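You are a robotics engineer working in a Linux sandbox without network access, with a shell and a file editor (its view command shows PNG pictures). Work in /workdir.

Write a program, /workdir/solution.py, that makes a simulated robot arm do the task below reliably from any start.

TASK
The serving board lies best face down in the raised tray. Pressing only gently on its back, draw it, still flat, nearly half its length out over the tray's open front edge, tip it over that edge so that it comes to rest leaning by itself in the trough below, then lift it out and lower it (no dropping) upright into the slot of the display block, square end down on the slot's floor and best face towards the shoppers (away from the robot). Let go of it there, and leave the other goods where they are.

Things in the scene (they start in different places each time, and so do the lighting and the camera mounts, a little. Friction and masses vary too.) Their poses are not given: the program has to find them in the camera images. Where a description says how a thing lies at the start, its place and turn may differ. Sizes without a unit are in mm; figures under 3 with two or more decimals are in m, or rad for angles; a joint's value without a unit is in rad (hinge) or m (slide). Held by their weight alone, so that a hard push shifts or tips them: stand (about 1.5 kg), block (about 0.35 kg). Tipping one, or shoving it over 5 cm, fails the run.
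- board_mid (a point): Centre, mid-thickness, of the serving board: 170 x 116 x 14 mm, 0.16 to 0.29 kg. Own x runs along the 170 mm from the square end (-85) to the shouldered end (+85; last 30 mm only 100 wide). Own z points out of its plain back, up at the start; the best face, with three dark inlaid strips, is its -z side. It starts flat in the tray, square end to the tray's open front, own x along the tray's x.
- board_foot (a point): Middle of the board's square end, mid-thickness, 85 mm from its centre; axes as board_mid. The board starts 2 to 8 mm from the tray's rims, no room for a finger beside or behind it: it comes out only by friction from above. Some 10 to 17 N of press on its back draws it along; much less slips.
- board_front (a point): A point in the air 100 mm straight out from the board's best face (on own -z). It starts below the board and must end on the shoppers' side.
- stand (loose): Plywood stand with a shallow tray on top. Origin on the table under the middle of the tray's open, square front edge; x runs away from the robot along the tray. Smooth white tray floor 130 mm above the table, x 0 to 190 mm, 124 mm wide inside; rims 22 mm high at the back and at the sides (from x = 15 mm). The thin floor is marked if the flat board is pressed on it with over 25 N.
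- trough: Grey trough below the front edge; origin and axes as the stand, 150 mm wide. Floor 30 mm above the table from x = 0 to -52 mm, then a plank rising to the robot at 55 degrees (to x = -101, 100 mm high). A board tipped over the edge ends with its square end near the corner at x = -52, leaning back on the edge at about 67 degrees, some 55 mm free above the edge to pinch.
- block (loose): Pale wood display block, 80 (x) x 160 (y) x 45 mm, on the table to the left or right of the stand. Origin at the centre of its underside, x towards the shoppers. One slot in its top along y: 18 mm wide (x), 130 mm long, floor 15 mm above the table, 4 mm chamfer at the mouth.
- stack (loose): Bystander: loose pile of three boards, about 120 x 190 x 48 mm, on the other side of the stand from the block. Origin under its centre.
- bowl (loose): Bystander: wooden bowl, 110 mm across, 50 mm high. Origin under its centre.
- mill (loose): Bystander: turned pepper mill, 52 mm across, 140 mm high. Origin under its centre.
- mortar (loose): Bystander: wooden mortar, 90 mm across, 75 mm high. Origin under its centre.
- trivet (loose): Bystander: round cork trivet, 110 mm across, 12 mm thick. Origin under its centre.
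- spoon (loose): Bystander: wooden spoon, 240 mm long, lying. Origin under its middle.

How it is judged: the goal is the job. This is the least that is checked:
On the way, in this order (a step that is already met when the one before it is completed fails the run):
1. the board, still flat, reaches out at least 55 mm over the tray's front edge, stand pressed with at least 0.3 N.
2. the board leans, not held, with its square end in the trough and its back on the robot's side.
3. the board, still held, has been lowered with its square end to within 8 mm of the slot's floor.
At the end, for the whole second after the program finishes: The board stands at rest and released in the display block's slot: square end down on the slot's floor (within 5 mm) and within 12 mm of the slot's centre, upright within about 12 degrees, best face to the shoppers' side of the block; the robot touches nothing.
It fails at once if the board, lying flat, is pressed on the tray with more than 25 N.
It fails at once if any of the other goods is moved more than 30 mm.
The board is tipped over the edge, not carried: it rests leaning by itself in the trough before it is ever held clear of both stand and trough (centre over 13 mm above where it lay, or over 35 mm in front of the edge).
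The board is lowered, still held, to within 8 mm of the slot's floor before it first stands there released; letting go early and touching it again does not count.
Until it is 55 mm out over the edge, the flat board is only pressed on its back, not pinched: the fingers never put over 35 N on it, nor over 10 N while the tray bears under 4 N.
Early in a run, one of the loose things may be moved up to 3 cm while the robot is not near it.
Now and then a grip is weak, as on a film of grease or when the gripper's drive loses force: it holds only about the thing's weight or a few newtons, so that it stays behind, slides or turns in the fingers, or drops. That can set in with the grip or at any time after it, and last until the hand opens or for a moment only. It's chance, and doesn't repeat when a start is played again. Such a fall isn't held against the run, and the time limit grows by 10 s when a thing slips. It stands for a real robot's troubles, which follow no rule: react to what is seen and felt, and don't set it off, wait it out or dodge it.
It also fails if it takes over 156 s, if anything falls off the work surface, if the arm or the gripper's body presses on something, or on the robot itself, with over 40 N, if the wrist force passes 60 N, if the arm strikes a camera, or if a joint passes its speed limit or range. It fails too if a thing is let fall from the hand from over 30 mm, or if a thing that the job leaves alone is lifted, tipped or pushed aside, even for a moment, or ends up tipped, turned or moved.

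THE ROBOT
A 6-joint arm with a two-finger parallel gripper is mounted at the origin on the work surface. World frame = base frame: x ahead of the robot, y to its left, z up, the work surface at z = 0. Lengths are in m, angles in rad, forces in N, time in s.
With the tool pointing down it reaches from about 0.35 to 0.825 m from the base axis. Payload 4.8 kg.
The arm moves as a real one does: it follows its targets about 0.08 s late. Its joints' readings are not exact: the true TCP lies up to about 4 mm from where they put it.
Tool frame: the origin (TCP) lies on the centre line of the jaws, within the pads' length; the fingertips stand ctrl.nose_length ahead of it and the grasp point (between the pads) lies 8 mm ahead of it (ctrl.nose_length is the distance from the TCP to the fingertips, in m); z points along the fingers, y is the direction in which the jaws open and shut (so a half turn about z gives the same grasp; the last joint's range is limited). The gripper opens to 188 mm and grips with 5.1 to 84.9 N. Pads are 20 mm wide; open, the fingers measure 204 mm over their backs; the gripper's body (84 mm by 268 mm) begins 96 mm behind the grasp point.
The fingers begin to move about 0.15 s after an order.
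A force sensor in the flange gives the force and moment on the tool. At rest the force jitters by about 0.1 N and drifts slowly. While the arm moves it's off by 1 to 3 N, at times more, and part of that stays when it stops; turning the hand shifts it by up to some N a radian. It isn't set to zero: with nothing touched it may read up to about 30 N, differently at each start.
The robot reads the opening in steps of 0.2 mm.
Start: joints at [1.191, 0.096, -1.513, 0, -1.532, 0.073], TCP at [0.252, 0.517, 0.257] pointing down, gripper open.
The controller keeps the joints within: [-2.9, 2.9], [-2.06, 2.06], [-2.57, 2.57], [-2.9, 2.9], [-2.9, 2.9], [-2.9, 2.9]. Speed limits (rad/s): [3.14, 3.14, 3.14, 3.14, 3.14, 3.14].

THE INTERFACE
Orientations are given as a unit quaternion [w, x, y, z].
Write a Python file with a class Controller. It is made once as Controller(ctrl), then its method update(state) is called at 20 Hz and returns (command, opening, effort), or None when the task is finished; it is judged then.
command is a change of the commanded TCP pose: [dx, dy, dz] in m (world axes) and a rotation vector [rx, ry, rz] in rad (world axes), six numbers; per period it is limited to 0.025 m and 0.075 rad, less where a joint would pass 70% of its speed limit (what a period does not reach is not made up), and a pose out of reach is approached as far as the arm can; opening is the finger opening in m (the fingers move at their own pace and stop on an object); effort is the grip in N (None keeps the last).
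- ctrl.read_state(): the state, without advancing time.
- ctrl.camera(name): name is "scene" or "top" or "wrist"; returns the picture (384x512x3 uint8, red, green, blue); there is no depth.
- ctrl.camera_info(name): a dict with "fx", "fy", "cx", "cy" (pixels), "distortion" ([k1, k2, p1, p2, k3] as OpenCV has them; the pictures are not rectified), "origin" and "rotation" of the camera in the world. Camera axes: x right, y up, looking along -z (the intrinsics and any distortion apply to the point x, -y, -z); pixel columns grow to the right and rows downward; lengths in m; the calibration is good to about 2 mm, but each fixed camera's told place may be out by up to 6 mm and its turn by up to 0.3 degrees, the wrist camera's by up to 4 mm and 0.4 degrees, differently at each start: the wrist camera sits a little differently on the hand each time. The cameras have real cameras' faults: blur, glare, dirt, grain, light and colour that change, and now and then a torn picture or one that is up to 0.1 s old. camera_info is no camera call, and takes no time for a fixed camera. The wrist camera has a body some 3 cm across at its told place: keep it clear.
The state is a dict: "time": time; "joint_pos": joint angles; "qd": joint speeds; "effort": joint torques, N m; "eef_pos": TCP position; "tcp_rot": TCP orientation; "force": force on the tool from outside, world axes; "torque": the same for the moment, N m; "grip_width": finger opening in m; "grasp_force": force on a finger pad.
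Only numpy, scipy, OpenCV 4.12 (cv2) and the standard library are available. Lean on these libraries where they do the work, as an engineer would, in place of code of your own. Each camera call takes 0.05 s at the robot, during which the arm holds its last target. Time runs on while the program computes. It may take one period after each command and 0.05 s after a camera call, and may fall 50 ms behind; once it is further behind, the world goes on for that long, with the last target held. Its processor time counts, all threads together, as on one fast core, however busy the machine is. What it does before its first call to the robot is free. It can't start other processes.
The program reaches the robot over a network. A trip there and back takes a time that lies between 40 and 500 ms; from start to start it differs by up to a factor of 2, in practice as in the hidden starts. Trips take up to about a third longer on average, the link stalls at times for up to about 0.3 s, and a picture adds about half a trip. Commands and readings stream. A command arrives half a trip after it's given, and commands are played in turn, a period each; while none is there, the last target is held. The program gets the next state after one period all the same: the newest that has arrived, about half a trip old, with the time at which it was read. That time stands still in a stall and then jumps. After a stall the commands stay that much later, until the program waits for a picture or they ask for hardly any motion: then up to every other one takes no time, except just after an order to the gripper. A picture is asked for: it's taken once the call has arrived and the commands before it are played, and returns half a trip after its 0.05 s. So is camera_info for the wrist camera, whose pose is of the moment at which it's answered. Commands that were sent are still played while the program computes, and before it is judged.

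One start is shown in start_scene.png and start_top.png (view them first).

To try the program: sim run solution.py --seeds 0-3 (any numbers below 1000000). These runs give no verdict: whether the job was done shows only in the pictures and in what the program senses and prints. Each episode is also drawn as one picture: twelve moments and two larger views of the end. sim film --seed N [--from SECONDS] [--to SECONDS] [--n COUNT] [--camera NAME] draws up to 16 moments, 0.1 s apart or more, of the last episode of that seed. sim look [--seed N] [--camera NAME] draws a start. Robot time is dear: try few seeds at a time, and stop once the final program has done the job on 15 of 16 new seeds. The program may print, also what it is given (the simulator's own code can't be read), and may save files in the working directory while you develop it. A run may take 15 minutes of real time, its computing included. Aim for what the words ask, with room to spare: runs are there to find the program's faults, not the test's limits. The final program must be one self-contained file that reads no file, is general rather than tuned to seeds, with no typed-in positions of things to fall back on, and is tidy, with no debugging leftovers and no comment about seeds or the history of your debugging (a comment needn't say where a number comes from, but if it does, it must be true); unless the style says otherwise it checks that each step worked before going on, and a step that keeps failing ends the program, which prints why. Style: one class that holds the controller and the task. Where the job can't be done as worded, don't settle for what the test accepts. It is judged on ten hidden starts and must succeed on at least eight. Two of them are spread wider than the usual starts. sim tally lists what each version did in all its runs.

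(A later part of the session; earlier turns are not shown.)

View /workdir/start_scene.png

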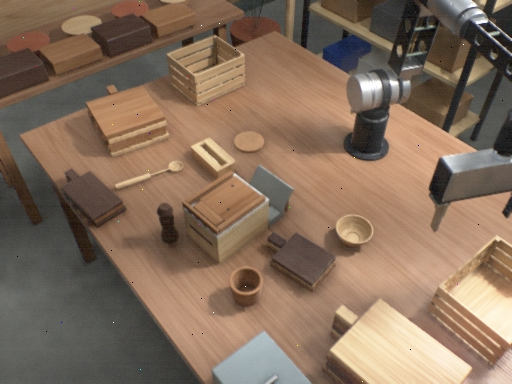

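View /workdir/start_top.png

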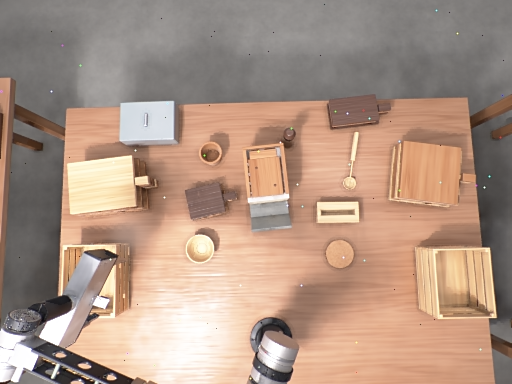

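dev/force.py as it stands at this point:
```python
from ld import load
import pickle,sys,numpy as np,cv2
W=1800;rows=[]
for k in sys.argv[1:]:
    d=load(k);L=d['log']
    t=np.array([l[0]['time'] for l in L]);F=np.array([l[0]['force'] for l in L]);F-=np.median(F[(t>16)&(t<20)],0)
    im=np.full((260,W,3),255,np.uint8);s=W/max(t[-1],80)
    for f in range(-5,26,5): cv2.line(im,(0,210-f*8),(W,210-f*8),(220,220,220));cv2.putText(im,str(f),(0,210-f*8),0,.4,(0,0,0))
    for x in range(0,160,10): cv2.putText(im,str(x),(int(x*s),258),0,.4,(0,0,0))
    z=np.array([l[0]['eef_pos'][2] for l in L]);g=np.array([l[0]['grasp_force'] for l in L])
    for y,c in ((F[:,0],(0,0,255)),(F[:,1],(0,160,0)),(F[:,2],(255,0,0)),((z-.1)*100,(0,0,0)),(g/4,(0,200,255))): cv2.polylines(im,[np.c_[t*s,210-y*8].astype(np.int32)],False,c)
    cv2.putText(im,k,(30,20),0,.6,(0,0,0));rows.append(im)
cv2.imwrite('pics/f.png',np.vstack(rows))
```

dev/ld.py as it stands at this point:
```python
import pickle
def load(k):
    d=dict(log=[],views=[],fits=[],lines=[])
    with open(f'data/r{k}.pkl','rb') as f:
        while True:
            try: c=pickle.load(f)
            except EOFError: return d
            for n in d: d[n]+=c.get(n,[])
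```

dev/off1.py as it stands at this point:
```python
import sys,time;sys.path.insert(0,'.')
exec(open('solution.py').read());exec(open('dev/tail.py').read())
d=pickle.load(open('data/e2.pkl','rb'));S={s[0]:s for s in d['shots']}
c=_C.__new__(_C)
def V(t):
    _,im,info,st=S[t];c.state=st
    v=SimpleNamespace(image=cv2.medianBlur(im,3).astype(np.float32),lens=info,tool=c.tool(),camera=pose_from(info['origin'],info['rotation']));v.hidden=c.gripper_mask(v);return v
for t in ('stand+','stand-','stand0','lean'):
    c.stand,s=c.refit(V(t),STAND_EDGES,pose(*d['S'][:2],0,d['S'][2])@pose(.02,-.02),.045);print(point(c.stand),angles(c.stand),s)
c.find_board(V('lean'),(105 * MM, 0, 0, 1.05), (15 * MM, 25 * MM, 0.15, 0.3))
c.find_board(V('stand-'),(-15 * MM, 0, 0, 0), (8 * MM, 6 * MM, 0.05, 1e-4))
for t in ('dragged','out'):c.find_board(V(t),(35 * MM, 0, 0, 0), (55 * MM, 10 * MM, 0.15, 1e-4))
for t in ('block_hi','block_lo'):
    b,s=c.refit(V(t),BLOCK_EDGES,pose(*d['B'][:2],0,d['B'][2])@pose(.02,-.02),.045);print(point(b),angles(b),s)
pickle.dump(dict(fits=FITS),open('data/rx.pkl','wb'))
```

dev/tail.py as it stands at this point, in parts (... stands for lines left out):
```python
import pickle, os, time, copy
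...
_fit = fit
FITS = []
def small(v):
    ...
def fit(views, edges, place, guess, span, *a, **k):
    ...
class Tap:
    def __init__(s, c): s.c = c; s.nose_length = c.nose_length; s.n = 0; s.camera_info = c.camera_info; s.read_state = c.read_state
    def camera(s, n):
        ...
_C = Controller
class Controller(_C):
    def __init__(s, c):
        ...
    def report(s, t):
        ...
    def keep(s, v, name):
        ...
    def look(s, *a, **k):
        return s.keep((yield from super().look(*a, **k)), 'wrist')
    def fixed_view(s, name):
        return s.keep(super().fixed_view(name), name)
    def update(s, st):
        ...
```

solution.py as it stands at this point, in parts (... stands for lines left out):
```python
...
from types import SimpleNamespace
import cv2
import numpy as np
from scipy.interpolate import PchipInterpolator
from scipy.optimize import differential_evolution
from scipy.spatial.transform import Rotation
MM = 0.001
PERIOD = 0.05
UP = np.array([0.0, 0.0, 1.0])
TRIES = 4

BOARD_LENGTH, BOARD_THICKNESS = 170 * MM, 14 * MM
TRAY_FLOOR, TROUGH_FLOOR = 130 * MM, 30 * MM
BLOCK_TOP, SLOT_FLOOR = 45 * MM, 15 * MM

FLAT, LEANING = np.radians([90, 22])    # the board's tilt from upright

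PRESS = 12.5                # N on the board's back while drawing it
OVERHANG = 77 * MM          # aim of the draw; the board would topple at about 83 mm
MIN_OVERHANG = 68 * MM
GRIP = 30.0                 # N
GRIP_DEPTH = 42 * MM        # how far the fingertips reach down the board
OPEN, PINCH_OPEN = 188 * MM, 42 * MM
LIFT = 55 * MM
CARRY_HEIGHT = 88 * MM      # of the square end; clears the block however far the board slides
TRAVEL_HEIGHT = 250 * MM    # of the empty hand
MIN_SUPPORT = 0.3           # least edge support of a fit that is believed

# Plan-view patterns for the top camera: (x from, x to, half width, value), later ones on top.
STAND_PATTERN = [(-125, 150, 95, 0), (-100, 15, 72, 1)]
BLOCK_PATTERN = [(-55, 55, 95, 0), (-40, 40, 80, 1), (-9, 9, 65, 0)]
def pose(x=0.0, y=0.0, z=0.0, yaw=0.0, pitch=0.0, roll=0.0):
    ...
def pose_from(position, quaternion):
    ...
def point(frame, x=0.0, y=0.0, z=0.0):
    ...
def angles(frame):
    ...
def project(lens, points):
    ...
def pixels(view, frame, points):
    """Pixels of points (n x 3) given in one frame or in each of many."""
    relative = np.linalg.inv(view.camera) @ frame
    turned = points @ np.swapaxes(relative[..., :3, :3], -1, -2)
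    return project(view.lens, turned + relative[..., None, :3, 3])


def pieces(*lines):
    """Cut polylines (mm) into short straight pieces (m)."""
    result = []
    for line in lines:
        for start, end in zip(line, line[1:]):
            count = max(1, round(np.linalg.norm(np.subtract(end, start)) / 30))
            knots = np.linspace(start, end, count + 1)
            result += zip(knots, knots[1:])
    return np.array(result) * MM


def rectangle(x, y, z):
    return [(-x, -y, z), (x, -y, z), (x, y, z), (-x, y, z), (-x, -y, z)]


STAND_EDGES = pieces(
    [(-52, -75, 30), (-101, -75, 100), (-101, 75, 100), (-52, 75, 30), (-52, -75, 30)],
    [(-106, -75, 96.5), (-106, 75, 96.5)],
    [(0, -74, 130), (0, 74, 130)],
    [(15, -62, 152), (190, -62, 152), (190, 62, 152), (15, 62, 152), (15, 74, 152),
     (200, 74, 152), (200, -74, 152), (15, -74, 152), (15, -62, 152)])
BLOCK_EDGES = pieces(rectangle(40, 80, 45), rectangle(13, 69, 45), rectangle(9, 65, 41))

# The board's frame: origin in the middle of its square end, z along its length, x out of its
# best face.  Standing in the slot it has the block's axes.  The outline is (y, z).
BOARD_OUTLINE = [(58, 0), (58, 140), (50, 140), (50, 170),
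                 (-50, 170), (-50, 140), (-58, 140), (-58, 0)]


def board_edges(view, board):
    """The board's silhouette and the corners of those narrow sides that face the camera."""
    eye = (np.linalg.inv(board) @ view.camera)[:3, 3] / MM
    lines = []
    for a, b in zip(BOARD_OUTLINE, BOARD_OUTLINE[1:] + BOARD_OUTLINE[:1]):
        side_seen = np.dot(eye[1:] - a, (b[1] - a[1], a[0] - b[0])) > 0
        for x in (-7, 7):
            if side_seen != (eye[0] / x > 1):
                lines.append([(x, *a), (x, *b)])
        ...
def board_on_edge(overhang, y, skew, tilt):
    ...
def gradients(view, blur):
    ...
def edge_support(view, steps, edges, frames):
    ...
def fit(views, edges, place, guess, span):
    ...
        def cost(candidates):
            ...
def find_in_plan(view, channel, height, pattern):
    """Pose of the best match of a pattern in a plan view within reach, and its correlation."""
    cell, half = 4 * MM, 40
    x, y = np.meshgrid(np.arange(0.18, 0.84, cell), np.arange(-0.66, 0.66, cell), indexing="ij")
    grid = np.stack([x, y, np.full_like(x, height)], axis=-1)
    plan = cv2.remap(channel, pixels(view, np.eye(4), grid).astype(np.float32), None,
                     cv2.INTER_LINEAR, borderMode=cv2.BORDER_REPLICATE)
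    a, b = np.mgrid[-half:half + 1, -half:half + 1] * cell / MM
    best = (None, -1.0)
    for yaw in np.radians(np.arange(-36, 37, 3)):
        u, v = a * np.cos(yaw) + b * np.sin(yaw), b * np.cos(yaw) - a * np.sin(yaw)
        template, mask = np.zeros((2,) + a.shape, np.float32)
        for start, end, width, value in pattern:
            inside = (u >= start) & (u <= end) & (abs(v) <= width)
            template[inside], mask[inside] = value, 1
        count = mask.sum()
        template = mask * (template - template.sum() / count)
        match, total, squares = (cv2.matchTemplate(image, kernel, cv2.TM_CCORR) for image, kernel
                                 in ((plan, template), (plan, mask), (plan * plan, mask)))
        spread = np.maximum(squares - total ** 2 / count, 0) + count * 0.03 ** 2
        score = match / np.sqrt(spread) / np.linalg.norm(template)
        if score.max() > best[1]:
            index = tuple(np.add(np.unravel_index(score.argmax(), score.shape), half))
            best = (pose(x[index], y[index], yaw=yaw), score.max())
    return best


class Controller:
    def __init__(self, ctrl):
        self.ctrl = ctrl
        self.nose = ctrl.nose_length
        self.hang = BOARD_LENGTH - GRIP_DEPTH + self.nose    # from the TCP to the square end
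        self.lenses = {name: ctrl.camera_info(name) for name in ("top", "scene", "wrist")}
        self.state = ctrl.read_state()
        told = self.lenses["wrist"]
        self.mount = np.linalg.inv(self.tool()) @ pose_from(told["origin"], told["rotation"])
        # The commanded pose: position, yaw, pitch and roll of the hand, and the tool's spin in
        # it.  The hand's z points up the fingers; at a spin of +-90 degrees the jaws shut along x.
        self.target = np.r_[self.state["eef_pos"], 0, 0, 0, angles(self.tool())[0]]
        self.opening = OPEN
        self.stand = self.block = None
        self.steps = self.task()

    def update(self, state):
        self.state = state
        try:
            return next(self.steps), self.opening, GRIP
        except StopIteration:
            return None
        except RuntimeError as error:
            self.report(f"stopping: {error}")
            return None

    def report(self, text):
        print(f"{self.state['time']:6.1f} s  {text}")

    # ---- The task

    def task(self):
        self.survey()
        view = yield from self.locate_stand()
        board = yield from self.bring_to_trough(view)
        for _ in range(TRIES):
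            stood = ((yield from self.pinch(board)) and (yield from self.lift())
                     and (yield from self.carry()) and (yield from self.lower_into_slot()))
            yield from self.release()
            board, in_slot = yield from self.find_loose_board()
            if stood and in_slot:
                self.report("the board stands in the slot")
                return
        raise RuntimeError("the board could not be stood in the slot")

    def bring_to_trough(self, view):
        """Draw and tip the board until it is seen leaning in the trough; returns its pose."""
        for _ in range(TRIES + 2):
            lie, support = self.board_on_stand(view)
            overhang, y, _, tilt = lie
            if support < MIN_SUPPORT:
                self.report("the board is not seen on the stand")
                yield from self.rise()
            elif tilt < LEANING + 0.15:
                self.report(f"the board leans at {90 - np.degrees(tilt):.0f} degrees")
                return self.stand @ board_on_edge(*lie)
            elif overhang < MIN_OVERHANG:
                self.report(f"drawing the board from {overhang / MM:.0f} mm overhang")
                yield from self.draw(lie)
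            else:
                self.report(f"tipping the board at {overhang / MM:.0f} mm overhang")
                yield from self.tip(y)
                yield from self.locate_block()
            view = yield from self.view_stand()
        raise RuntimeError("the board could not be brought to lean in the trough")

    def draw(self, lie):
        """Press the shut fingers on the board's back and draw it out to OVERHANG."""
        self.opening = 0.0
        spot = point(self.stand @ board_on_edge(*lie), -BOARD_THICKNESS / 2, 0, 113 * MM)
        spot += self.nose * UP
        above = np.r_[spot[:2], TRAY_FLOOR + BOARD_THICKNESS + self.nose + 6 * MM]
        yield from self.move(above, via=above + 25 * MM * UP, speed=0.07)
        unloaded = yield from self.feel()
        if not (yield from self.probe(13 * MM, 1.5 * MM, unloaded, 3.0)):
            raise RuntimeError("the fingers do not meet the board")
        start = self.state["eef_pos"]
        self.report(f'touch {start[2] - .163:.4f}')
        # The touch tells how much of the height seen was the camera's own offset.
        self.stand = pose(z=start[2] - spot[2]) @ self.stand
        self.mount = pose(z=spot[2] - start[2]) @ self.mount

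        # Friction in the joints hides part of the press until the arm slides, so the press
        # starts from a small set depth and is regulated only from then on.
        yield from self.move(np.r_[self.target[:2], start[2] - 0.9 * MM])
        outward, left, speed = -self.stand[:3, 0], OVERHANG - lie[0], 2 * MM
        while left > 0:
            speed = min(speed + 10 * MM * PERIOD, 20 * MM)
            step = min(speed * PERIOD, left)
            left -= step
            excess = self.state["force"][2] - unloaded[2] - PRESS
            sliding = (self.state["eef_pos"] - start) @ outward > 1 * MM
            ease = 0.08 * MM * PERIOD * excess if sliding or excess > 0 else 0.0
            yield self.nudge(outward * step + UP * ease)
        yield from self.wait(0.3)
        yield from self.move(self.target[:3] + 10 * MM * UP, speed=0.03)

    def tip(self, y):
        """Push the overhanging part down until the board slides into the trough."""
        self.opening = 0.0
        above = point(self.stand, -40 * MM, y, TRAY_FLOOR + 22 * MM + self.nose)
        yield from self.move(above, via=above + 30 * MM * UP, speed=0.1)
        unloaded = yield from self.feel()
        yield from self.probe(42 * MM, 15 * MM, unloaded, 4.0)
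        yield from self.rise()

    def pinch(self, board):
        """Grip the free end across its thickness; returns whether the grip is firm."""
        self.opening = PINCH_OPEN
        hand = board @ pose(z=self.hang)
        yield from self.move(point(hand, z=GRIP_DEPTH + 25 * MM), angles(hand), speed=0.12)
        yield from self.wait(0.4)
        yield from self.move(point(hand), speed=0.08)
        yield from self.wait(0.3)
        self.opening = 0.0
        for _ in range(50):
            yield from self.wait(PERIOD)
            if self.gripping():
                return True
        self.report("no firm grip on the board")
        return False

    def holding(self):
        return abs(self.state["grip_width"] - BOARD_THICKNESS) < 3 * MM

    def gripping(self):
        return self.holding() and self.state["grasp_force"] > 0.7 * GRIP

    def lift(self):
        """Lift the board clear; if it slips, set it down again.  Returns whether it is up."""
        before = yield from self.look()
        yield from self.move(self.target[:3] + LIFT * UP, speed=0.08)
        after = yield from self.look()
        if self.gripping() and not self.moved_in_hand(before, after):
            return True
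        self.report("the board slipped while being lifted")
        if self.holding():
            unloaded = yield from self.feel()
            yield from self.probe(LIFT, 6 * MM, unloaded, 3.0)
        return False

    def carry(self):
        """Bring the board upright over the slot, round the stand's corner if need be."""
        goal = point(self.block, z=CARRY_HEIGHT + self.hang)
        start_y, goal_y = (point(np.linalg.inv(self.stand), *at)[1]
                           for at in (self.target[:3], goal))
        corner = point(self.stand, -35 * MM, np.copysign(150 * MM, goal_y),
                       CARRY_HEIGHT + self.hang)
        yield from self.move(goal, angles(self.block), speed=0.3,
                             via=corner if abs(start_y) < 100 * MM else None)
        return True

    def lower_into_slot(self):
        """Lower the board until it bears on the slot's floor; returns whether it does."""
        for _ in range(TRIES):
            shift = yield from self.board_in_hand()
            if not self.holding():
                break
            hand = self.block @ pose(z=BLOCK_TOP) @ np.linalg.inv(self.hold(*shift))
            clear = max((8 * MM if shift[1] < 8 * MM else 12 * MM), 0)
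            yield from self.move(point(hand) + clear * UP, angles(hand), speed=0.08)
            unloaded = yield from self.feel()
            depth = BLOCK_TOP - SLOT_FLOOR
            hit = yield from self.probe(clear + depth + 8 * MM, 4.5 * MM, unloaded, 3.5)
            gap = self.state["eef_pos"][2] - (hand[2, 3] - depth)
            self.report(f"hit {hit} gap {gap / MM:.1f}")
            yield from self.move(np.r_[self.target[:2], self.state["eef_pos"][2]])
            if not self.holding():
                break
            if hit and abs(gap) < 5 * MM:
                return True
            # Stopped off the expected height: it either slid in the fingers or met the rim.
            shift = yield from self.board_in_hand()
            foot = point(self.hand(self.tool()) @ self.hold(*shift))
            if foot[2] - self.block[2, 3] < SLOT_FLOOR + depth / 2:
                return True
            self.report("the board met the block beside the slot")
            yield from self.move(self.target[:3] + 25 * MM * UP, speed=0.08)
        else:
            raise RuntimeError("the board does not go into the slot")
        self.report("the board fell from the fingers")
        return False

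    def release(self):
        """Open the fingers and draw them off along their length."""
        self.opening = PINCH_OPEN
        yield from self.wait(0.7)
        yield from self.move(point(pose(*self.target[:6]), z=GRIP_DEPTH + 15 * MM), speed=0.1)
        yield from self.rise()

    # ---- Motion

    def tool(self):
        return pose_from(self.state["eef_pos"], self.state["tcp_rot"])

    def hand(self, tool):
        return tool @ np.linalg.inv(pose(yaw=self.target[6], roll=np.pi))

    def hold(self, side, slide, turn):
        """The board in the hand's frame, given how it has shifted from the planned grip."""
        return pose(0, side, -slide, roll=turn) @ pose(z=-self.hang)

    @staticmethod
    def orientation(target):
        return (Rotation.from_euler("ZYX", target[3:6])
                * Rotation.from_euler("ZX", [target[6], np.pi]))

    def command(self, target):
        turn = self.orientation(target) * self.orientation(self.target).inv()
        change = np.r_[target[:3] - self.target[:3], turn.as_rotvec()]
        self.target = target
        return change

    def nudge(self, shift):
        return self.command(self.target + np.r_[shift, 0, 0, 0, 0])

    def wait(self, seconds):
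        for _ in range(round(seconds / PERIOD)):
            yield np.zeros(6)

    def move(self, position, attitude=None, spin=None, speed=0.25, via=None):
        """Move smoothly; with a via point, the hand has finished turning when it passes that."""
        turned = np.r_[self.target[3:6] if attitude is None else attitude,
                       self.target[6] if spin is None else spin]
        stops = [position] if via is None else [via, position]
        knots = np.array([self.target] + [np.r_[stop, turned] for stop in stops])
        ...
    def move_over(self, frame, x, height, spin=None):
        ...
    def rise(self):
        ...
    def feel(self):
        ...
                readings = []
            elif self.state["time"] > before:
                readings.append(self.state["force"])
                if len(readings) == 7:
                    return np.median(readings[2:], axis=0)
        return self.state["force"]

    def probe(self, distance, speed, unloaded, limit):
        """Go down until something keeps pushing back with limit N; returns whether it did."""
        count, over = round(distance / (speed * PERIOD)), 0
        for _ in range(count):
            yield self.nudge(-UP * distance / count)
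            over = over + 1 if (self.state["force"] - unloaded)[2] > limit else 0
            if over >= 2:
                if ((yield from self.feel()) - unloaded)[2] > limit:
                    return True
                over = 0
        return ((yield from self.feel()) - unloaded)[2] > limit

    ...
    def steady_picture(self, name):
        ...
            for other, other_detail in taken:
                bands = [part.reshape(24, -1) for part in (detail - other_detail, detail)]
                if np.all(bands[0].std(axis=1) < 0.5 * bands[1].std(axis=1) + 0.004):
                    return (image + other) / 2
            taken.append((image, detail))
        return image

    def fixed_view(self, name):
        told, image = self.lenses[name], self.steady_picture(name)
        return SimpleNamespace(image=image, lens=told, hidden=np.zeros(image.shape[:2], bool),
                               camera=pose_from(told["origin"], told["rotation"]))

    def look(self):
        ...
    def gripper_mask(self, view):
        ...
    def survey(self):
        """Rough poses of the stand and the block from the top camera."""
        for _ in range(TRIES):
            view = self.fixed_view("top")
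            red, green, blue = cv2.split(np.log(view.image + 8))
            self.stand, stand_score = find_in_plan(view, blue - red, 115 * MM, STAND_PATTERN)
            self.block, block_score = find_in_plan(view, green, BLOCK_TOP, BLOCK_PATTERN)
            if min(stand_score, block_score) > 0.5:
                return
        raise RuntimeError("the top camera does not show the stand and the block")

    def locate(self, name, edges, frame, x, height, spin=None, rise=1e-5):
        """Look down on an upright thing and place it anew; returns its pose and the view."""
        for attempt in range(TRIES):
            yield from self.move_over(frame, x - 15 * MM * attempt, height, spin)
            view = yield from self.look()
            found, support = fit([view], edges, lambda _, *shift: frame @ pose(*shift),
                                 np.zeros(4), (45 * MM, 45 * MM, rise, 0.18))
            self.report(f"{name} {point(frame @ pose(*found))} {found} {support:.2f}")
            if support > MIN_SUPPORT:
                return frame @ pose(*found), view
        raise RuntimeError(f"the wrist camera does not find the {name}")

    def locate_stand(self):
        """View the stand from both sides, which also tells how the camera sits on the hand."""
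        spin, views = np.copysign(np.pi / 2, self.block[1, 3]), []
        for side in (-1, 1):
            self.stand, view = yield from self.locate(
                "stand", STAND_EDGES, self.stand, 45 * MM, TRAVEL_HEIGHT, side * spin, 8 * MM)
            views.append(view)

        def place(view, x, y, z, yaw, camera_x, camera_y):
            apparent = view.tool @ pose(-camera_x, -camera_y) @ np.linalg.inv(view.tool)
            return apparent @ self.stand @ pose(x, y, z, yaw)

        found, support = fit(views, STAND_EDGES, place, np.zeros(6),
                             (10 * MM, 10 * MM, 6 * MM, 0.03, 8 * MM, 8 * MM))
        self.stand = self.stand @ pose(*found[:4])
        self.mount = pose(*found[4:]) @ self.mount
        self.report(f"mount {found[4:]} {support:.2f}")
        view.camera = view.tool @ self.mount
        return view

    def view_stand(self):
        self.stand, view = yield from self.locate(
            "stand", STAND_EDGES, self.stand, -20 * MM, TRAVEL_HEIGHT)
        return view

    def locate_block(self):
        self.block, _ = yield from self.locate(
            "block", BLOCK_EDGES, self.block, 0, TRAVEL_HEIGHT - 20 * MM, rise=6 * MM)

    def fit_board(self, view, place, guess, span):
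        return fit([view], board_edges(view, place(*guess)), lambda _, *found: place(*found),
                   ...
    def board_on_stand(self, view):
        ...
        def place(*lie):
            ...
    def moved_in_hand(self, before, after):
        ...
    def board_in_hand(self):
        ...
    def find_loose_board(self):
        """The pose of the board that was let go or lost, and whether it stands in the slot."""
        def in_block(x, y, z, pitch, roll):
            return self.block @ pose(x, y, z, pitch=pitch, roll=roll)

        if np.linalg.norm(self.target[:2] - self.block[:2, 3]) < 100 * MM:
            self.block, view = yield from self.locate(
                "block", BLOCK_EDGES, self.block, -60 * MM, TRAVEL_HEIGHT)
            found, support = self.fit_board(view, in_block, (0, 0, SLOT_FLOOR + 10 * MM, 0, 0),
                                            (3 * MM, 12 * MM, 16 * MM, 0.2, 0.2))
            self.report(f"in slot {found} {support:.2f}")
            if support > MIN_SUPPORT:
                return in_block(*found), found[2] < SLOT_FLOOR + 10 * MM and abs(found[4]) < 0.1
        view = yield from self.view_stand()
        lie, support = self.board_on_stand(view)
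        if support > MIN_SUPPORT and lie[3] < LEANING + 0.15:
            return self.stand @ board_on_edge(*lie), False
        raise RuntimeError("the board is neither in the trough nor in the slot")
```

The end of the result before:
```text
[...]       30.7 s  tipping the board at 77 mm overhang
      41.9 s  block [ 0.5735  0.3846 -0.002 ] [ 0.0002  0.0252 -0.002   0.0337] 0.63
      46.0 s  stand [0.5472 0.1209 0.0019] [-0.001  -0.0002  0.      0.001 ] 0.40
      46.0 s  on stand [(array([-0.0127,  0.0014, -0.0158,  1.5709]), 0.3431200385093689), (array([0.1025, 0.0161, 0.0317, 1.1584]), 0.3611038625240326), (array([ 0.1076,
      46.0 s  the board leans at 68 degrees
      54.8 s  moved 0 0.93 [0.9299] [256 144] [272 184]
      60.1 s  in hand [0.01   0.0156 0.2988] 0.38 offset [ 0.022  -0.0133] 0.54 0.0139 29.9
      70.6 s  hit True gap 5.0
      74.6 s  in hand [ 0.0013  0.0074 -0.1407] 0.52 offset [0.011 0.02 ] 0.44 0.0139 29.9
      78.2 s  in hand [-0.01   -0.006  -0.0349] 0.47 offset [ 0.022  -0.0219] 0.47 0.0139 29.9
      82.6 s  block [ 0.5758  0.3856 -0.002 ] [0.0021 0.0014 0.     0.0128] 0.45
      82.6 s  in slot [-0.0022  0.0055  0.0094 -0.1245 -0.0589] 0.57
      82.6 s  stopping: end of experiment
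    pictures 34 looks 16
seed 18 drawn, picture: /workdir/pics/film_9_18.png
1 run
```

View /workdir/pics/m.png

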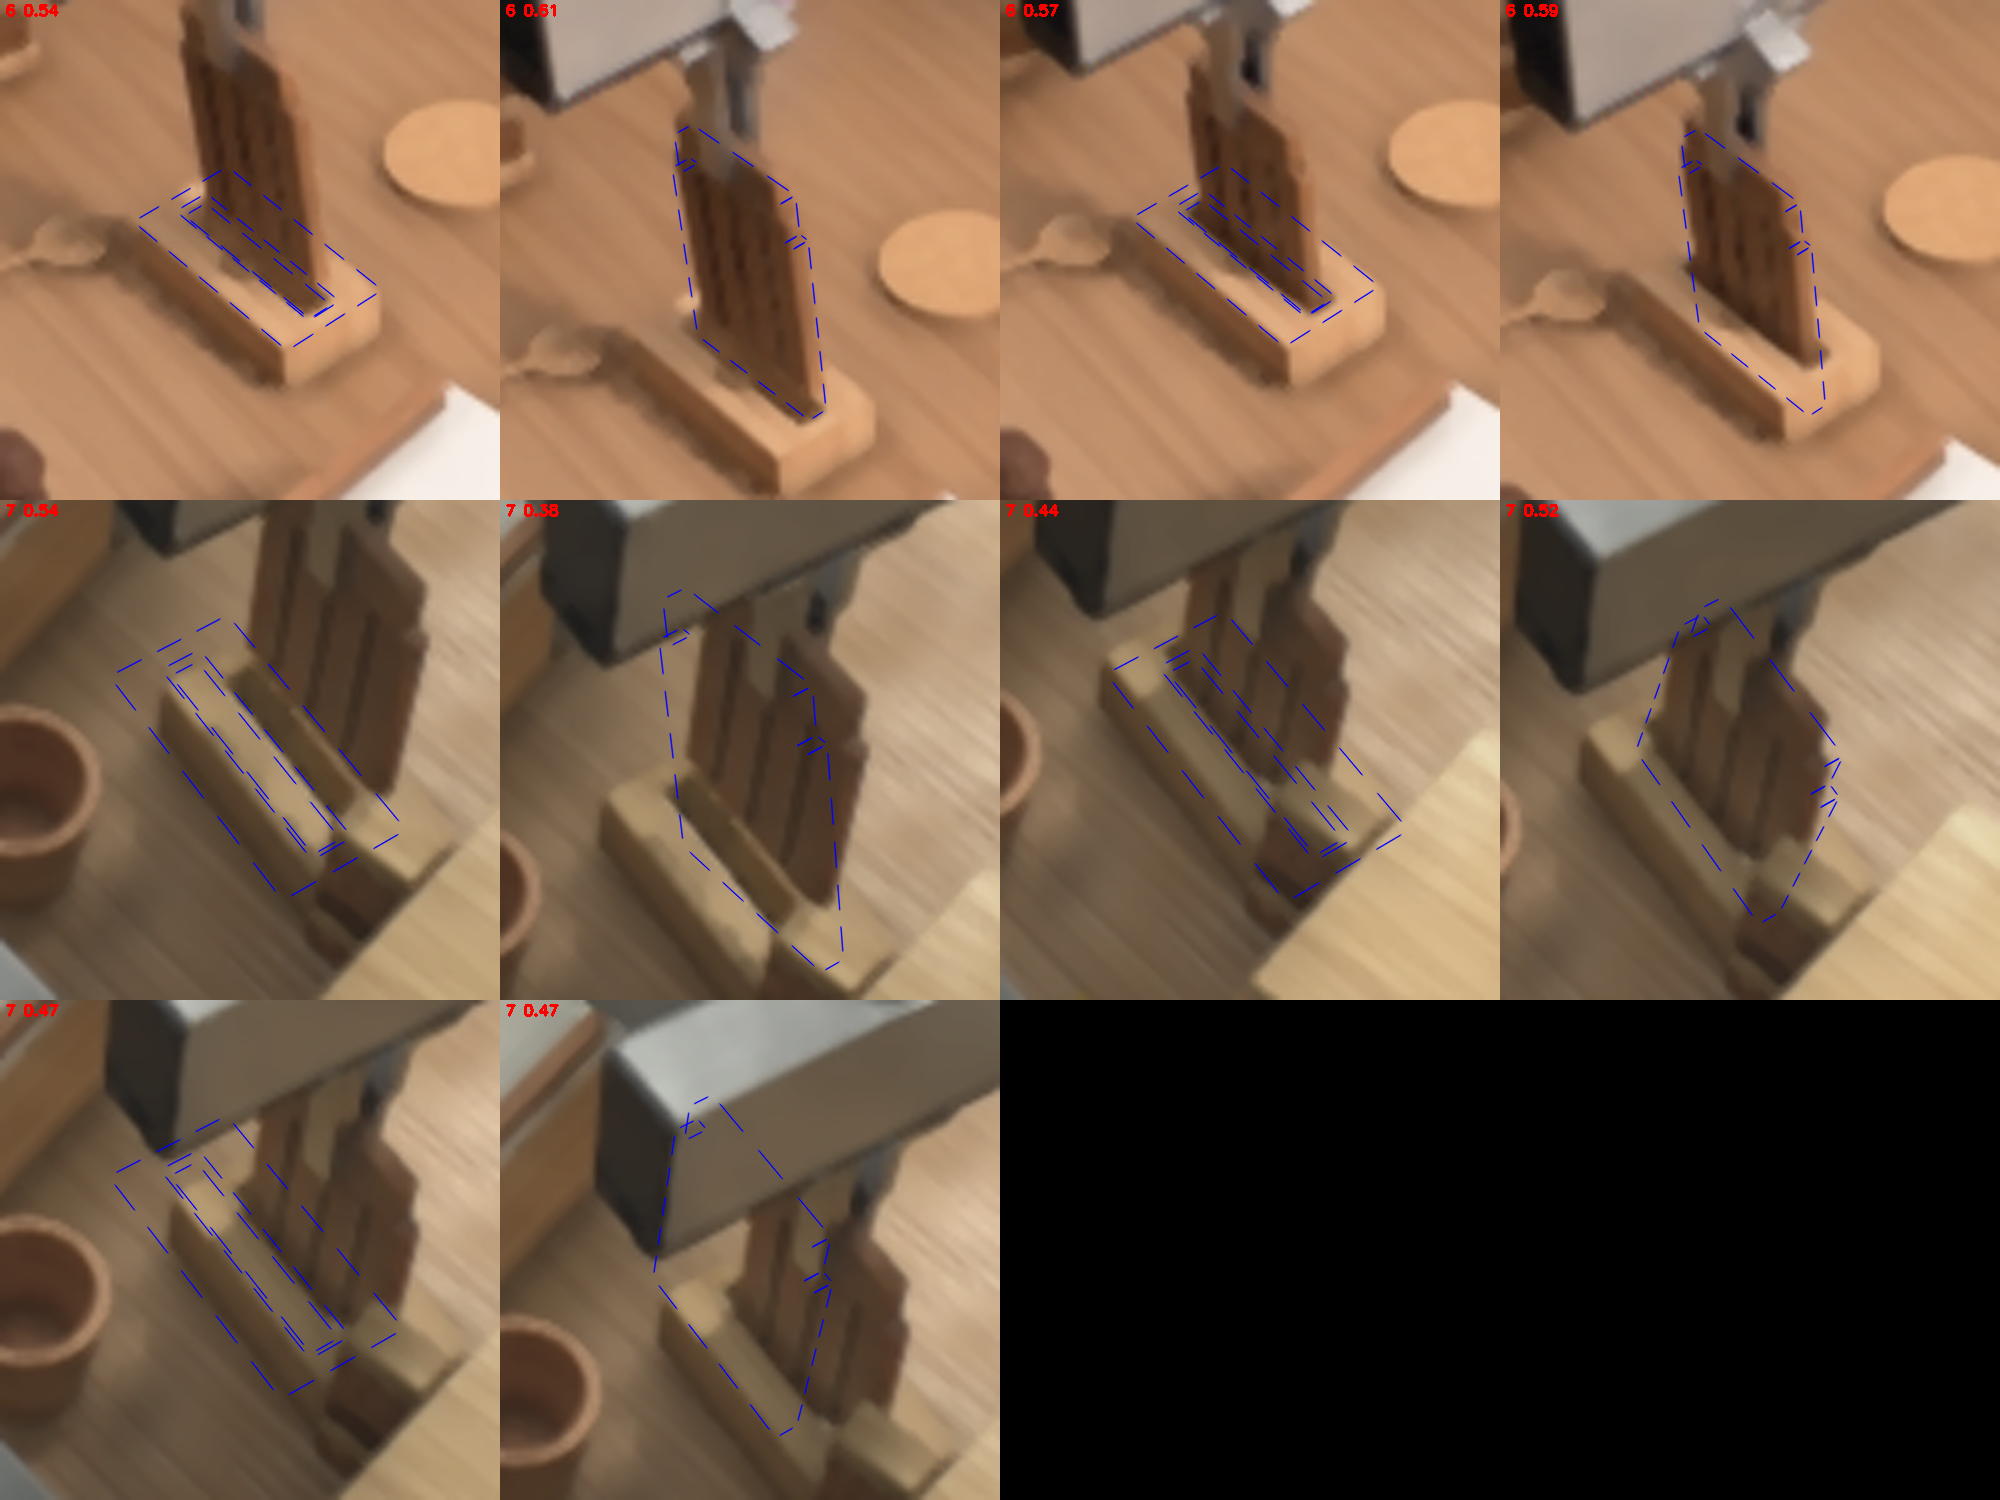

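```bash
cd /workdir; python3 dev/force.py 6 7; cat > dev/t.py <<'E'
from ld import load
import cv2,numpy as np
o=[]
for k in (6,7):
    d=load(k);w=[v for v in d['views'] if v['name']=='wrist']
    r=[cv2.resize(v['image'][90:300,200:320,::-1],None,fx=3,fy=3,interpolation=cv2.INTER_CUBIC) for v in w[5:9]]
    im,_,px,_,_=d['fits'][-1];c=np.array([px[:,0].mean()-60,90]).astype(int)
    v=cv2.resize(im[90:300,c[0]:c[0]+120,::-1],None,fx=3,fy=3,interpolation=cv2.INTER_CUBIC)
    for a,b in ((px-c+.5)*3-.5).reshape(-1,2,2): cv2.line(v,tuple((16*(a*.8+b*.2)).astype(int)),tuple((16*(b*.8+a*.2)).astype(int)),(255,0,0),1,cv2.LINE_AA,4)
    o.append(np.hstack(r+[v]))
cv2.imwrite('pics/m.png',np.vstack(o))
E
python3 dev/t.py
```

View /workdir/pics/m.png

View /workdir/pics/f.png

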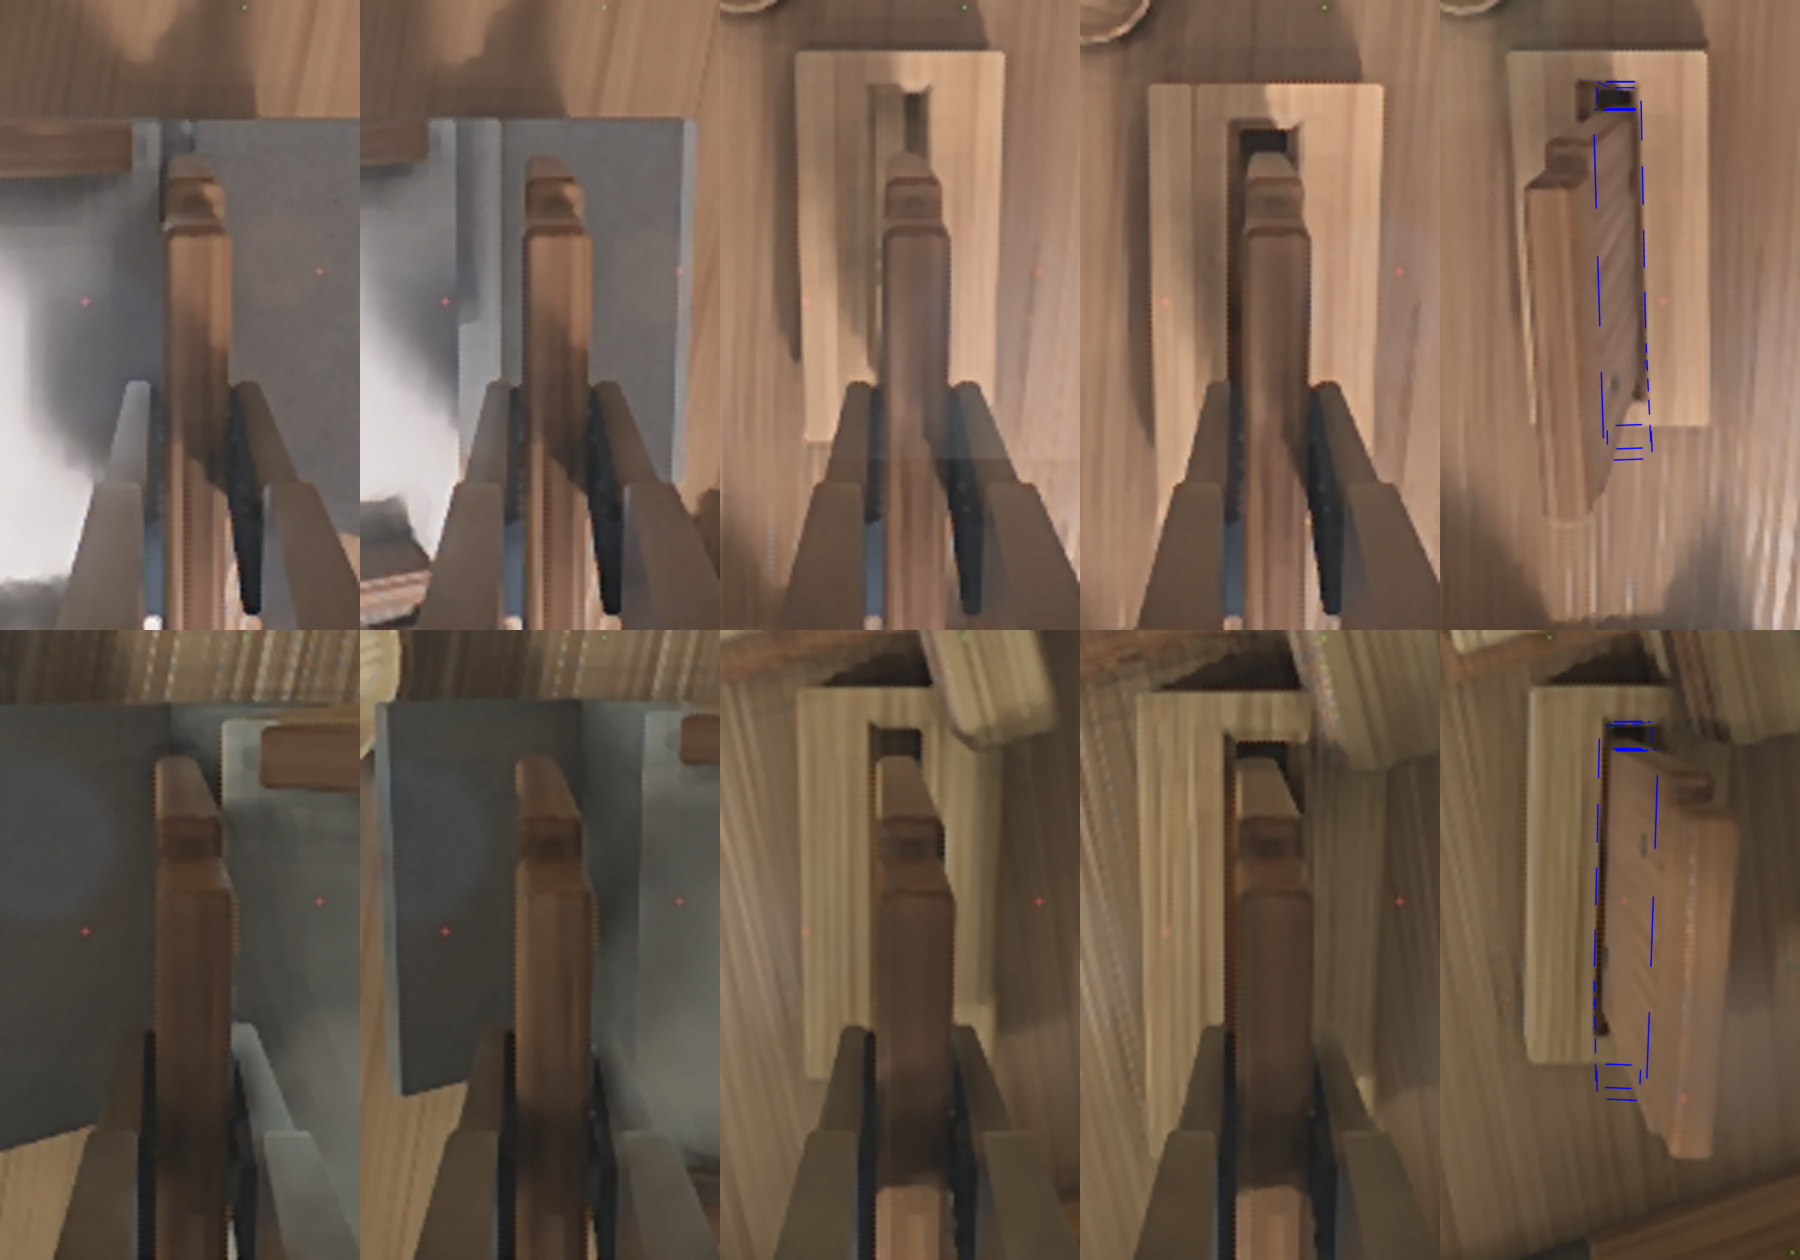

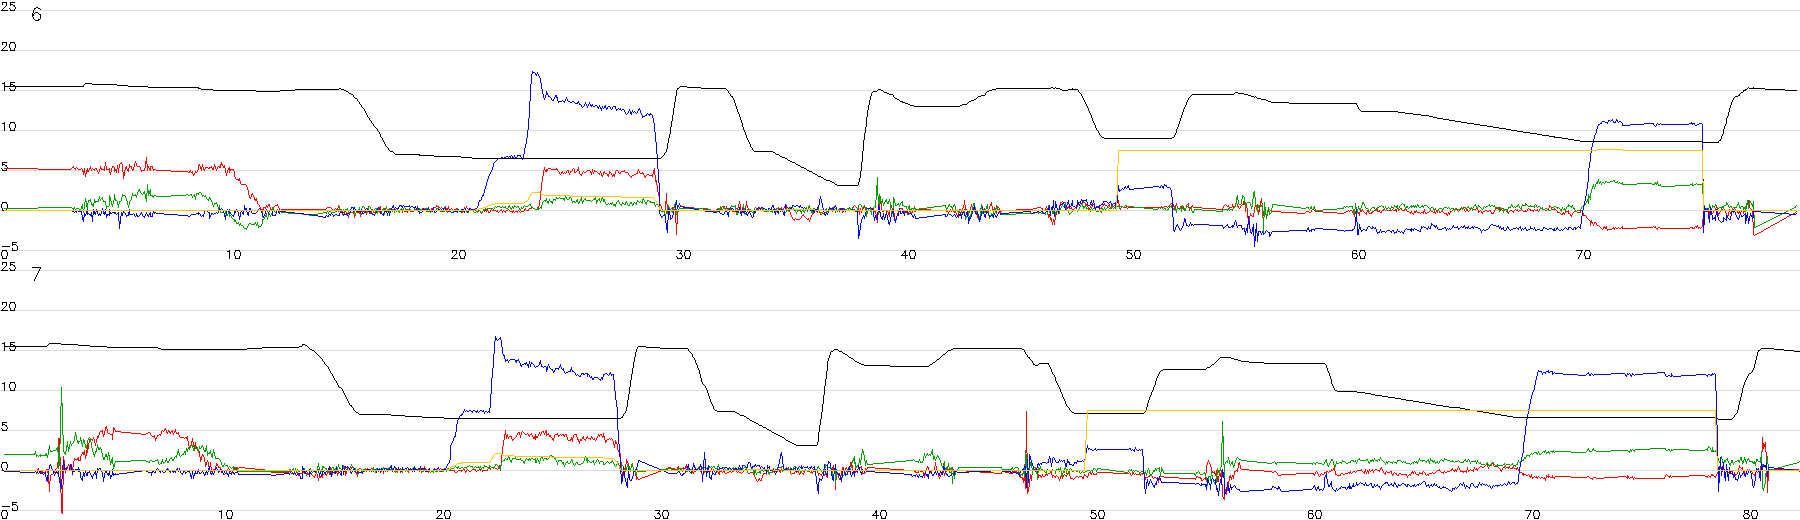

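```bash
cd /workdir; python3 - <<'E'
s=open('solution.py').read()
def sub(a,b,new):
    global s
    i=s.index(a);j=s.index(b,i) if b else len(s);s=s[:i]+new+s[j:]
def rep(a,b):
    global s
    assert a in s,a
    s=s.replace(a,b)
rep('("top", "scene", "wrist")','("top", "wrist")')
rep("LIFT = 55 * MM\n","LIFT = np.array([12, 0, 55]) * MM    # in the stand's axes, clear of the tray's edge\n")
rep("start[2] - 0.9 * MM","start[2] - 0.7 * MM");rep("PRESS = 12.5 ","PRESS = 13.0 ")
rep("self.stand = self.block = None","self.stand = self.block = self.grip_view = None")
sub("        for _ in range(TRIES):\n            stood","    def bring_to",'''        for _ in range(TRIES):
            lowered = False
            if (yield from self.pinch(board)) and (yield from self.lift()):
                yield from self.carry()
                lowered = yield from self.lower_into_slot()
            yield from self.release()
            board, in_slot = yield from self.find_loose_board()
            if lowered and in_slot:
                self.report("the board stands in the slot")
                return
        raise RuntimeError("the board could not be stood in the slot")

''')
sub("            lie, support = self.board_on_stand(view)\n            overhang","            view = yield from self.view_stand()\n        raise",'''            lie = self.board_on_stand(view)
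            if lie is None:
                self.report("the board is not seen on the stand")
            elif lie[3] < LEANING + 0.15:
                self.report(f"the board leans at {90 - np.degrees(lie[3]):.0f} degrees")
                return self.stand @ board_on_edge(*lie)
            elif lie[0] < MIN_OVERHANG:
                self.report(f"drawing the board from {lie[0] / MM:.0f} mm overhang")
                yield from self.draw(lie)
            else:
                self.report(f"tipping the board at {lie[0] / MM:.0f} mm overhang")
                yield from self.tip(lie[1])
                yield from self.view_block()
''')
rep("        self.opening = PINCH_OPEN\n        hand = board","        # In the slot the board may lean either way, so the fingers open wider for it.\n        self.opening = OPEN / 2 if self.over_block(point(board)) else PINCH_OPEN\n        hand = board")
sub("        before = yield from self.look()","    def carry",'''        self.grip_view = yield from self.look()
        start, lift = self.target[:3], self.stand[:3, :3] @ LIFT
        if self.over_block(start):
            lift = lift[2] * UP
        yield from self.move(start + lift, speed=0.08)
        if not (yield from self.shifted_in_hand()) and self.gripping():
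            return True
        self.report("the board slipped while being lifted")
        if self.holding():
            unloaded = yield from self.feel()
            yield from self.probe(-lift, 7 * MM, unloaded, 3.0)
        return False

''')
sub("    def carry","    def release",'''    def carry(self):
        """Bring the board upright over the slot, round the stand's corner if need be."""
        height = CARRY_HEIGHT + self.hang
        side = point(np.linalg.inv(self.stand) @ self.block)[1]
        corner = point(self.stand, -35 * MM, np.copysign(150 * MM, side), height)
        yield from self.move(point(self.block, z=height), angles(self.block), speed=0.3,
                             via=None if self.over_block(self.target) else corner)

    def lower_into_slot(self):
        """Lower the board until it bears on the slot's floor; returns whether it does."""
        # From this height the floor cannot be met, however far the board has slid.
        above = SLOT_FLOOR + GRIP_DEPTH + self.hang
        for along in (0, 0, 6 * MM, -6 * MM):
            yield from self.move(point(self.block, 0, along, above), angles(self.block), speed=0.08)
            unloaded = yield from self.feel()
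            if self.holding():
                yield from self.probe(-(GRIP_DEPTH + 8 * MM) * UP, 5 * MM, unloaded, 3.0)
            if not self.holding():
                self.report("the board fell from the fingers")
                return False
            height = self.state["eef_pos"][2]
            yield from self.move(np.r_[self.target[:2], height + 0.5 * MM])
            early = height - self.hang - point(self.block, z=SLOT_FLOOR)[2]
            self.report(f"the board bears {early / MM:.0f} mm above where the floor was expected")
            # An early stop is the floor if the board has slid, and else the block's top.
            if early < 5 * MM or (yield from self.shifted_in_hand()):
                return True
            yield from self.move(np.r_[self.target[:2], self.block[2, 3] + above], speed=0.08)
            self.block, _ = self.refit((yield from self.look()), BLOCK_EDGES, self.block, 15 * MM)
        raise RuntimeError("the board does not go into the slot")

''')
rep("        self.opening = PINCH_OPEN\n        yield from self.wait(0.7)","        self.opening = OPEN / 2 if self.over_block(self.target) else PINCH_OPEN\n        yield from self.wait(0.7)")
sub("    def hand(self","    @staticmethod",'''    def over_block(self, position):
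        return np.linalg.norm(position[:2] - self.block[:2, 3]) < 80 * MM

''')
rep("self.probe(13 * MM, 1.5","self.probe(-13 * MM * UP, 1.5");rep("self.probe(42 * MM, 15","self.probe(-42 * MM * UP, 15")
rep("def probe(self, distance,","def probe(self, way,");rep("round(distance / (speed","round(np.linalg.norm(way) / (speed");rep("self.nudge(-UP * distance / count)","self.nudge(way / count)")
rep("Go down until something keeps pushing back with limit N","Go down the way until something keeps pushing up with limit N")
rep("limit N; returns whether it did.","limit N; True if it did.")
sub("    def fixed_view","    def look","")
sub("        for _ in range(TRIES):\n            view = self.fixed_view","            self.stand, stand_score",'''        told = self.lenses["top"]
        view = SimpleNamespace(lens=told, camera=pose_from(told["origin"], told["rotation"]))
        for _ in range(TRIES):
            red, green, blue = cv2.split(np.log(self.steady_picture("top") + 8))
''')
sub("    def locate(self","    def locate_stand",'''    @staticmethod
    def refit(view, edges, frame, reach, rise=1e-5):
        """Place an upright thing anew, within reach of frame; returns its pose and support."""
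        found, support = fit([view], edges, lambda _, *shift: frame @ pose(*shift),
                             np.zeros(4), (reach, reach, rise, 4 * reach))
        return frame @ pose(*found), support

    def locate(self, name, edges, frame, x, height, spin=None, rise=1e-5):
        """Look down on an upright thing and place it anew; returns its pose and the view."""
        for attempt in range(TRIES):
            yield from self.move_over(frame, x - 15 * MM * attempt, height, spin)
            view = yield from self.look()
            found, support = self.refit(view, edges, frame, 45 * MM, rise)
            self.report(f"{name} {point(found)} {point(np.linalg.inv(frame) @ found)} {support:.2f}")
            if support > MIN_SUPPORT:
                return found, view
        raise RuntimeError(f"the wrist camera does not find the {name}")

''')
sub("    def locate_block",None,'''    def view_block(self):
        self.block[2, 3] = self.stand[2, 3]
        self.block, _ = yield from self.locate("block", BLOCK_EDGES, self.block, 0, TRAVEL_HEIGHT)

    def board_on_stand(self, view):
        """How the board rests on the tray's edge (as for board_on_edge), or None."""
        def place(_, *lie):
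            return self.stand @ board_on_edge(*lie)

        blueness = np.log(view.image[..., 2] + 20) - np.log(view.image[..., 0] + 20)
        grey = np.percentile(sample(view, blueness, self.stand, STAND_GREY), 85)
        best = (MIN_SUPPORT, None)
        for guess, span in BOARD_LIES:
            lie, support = fit([view], board_edges(view, place(view, *guess)), place, guess, span)
            wood = sample(view, blueness, place(view, *lie), BOARD_BACK) < grey - 0.15
            self.report(f"   lie {lie} {support:.2f} {wood.mean():.2f}")
            if support > best[0] and wood.mean() > 0.9:
                best = (support, lie)
        return best[1]

    def shifted_in_hand(self):
        """Whether the held board's shoulder is seen elsewhere than when it was gripped."""
        view = yield from self.look()
        corners = [(x, y, z - self.hang) for x, z in ((58 * MM, 100 * MM), (46 * MM, BOARD_LENGTH))
                   for y in (-4 * MM, 4 * MM)]
        outline = pixels(view, view.tool, np.multiply(corners, (1, 1, -1))).round().astype(int)
        (left, top), (right, bottom) = outline.min(axis=0), outline.max(axis=0)
        old, new = (np.gradient(np.log(each.image[:, left:right] + 20).mean(axis=(1, 2)))
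                    for each in (self.grip_view, view))
        match = cv2.matchTemplate(new[top - 15:bottom + 15, None], old[top:bottom, None],
                                  cv2.TM_CCOEFF_NORMED)
        self.report(f"moved {match.argmax() - 15} {match.max():.2f} {match[15]}")
        return abs(match.argmax() - 15) > 1 or match.max() < 0.5

    def board_in_slot(self):
        """Whether the board is seen standing in the slot."""
        def place(_, y, tilt):
            return self.block @ pose(0, y, SLOT_FLOOR, pitch=tilt)

        yield from self.move_over(self.block, -110 * MM, TRAVEL_HEIGHT)
        view = yield from self.look()
        edges = board_edges(view, place(view, 0, 0))
        edges = edges[edges[..., 2].min(axis=1) > BLOCK_TOP - SLOT_FLOOR]
        found, support = fit([view], edges, place, (0, 0), (9 * MM, 0.17))
        self.report(f"in slot {found} {support:.2f}")
        return support > MIN_SUPPORT

    def find_loose_board(self):
        """The pose of the board that was let go or lost, and whether it stands in the slot."""
        if self.over_block(self.target) and (yield from self.board_in_slot()):
            return self.block @ pose(z=SLOT_FLOOR), True
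        for _ in range(2):
            lie = self.board_on_stand((yield from self.view_stand()))
            if lie is not None and lie[3] < LEANING + 0.15:
                return self.stand @ board_on_edge(*lie), False
        raise RuntimeError("the board is neither in the trough nor in the slot")
''')
rep('''def pieces(''','''def sample(view, channel, frame, points):
    """The channel's values at those of the points that the gripper does not hide."""
    column, row = pixels(view, frame, points).round().clip(0, (511, 383)).astype(int).T
    return channel[row, column][~view.hidden[row, column]]


def pieces(''')
rep('''BLOCK_EDGES = pieces''','''# Points on the plank and on the tray's floor; the board never hides all of them.
STAND_GREY = np.array([(x, y, z) for x, z in ((-90, 84), (-70, 56), (110, 130), (150, 130))
                       for y in range(-40, 41, 10)]) * MM
BLOCK_EDGES = pieces''')
rep('''(-58, 140), (-58, 0)]
''','''(-58, 140), (-58, 0)]
BOARD_BACK = np.array([(-7, y, z) for y in range(-45, 46, 15) for z in range(10, 161, 15)]) * MM
# Middle and half range of board_on_edge's arguments: flat, stuck on the plank, leaning.
BOARD_LIES = [((32 * MM, 0, 0, FLAT), (55 * MM, 12 * MM, 0.15, 1e-4)),
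              ((100 * MM, 0, 0, 0.9), (10 * MM, 20 * MM, 0.15, 0.35)),
              ((108 * MM, 0, 0, LEANING), (7 * MM, 30 * MM, 0.12, 0.17))]
''')
open('solution.py','w').write(s)
t=open('dev/tail.py').read()
t=t.replace("    def fixed_view(s, name):\n        return s.keep(super().fixed_view(name), name)\n","")
open('dev/tail.py','w').write(t)
E
cat > dev/off2.py <<'E'
import sys;sys.path.insert(0,'dev')
exec(open('solution.py').read())
from ld import load
np.set_printoptions(precision=4,suppress=True,linewidth=150)
rng=np.random.default_rng(0)
for k in sys.argv[1:]:
    d=load(k);W=[v for v in d['views'] if v['name']=='wrist']
    c=Controller.__new__(Controller);c.hang=.147;c.state={'time':0}
    def V(v): return SimpleNamespace(image=v['image'].astype(np.float32),**v['view'])
    for i,edges,key,rise in ((0,STAND_EDGES,'stand',.008),(2,STAND_EDGES,'stand',1e-5),(4,STAND_EDGES,'stand',1e-5),(3,BLOCK_EDGES,'block',1e-5)):
        f=W[5][key].copy();f[2,3]=W[5]['stand'][2,3];o=[]
        for j in range(8):
            a=rng.uniform(0,6.28);g,s=c.refit(V(W[i]),edges,f@pose(.036*np.cos(a),.036*np.sin(a),0,rng.uniform(-.1,.1)),.045,rise)
            o.append(np.r_[point(np.linalg.inv(f)@g)*1000,angles(np.linalg.inv(f)@g)[0]*57,s])
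        o=np.array(o);print(k,i,key,'median',np.median(o,0).round(2),'maxdev',np.abs(o-np.median(o,0)).max(0).round(2))
    if k in '67':
      c.stand=W[5]['stand']
      for i in (2,4): c.board_on_stand(V(W[i]))
      c.grip_view=V(W[5])
      for i in (6,7,8):
        def lk():
            return V(W[i]);yield
        c.look=lk;list(c.shifted_in_hand())
E
python3 dev/off2.py 6 7
```

```text
6 0 stand median [ 3.52  0.31 -0.94 -0.11  0.59] maxdev [0.12 0.11 0.19 0.04 0.  ]
6 2 stand median [ 0.76  0.39  0.   -0.02  0.47] maxdev [0.07 0.06 0.01 0.03 0.  ]
6 4 stand median [-0.03 -0.04  0.    0.01  0.46] maxdev [0.08 0.08 0.   0.02 0.  ]
6 3 block median [-0.03 -0.58 -0.    0.1   0.64] maxdev [0.08 0.13 0.01 0.07 0.  ]
   0.0 s     lie [ 0.0751 -0.0032  0.0031  1.5708] 0.56 1.00
   0.0 s     lie [ 0.11   -0.0076  0.108   0.8329] 0.43 1.00
   0.0 s     lie [ 0.1014 -0.0053  0.1164  0.4221] 0.36 0.99
   0.0 s     lie [-0.0135 -0.001   0.0228  1.5709] 0.40 0.10
   0.0 s     lie [ 0.106  -0.015  -0.0321  1.2389] 0.41 0.43
   0.0 s     lie [ 0.1075 -0.0035 -0.0099  0.3856] 0.50 1.00
   0.0 s  moved 0 0.98 [0.975]
   0.0 s  moved 0 0.92 [0.9222]
   0.0 s  moved 0 0.76 [0.7594]
7 0 stand median [-0.88  1.34  1.36 -0.07  0.5 ] maxdev [0.32 0.91 1.28 0.1  0.  ]
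7 2 stand median [ 0.99  0.04  0.   -0.01  0.4 ] maxdev [0.06 0.2  0.01 0.07 0.  ]
7 4 stand median [0.03 0.02 0.   0.01 0.4 ] maxdev [0.07 0.03 0.01 0.03 0.  ]
7 3 block median [ 0.38  0.44 -0.   -0.68  0.63] maxdev [0.05 0.16 0.01 0.07 0.  ]
   0.0 s     lie [ 0.0759 -0.0023 -0.0042  1.5708] 0.54 1.00
   0.0 s     lie [ 0.0982  0.0001 -0.1127  0.9106] 0.42 0.99
   0.0 s     lie [0.101  0.0177 0.0132 0.3485] 0.31 0.85
   0.0 s     lie [-0.0215  0.0015 -0.0133  1.5709] 0.34 0.03
   0.0 s     lie [0.0923 0.0172 0.0171 0.6132] 0.35 0.70
   0.0 s     lie [ 0.1079 -0.0012 -0.0015  0.3846] 0.52 1.00
   0.0 s  moved 0 0.93 [0.9305]
   0.0 s  moved 0 0.88 [0.8808]
   0.0 s  moved 0 0.96 [0.9607]
```

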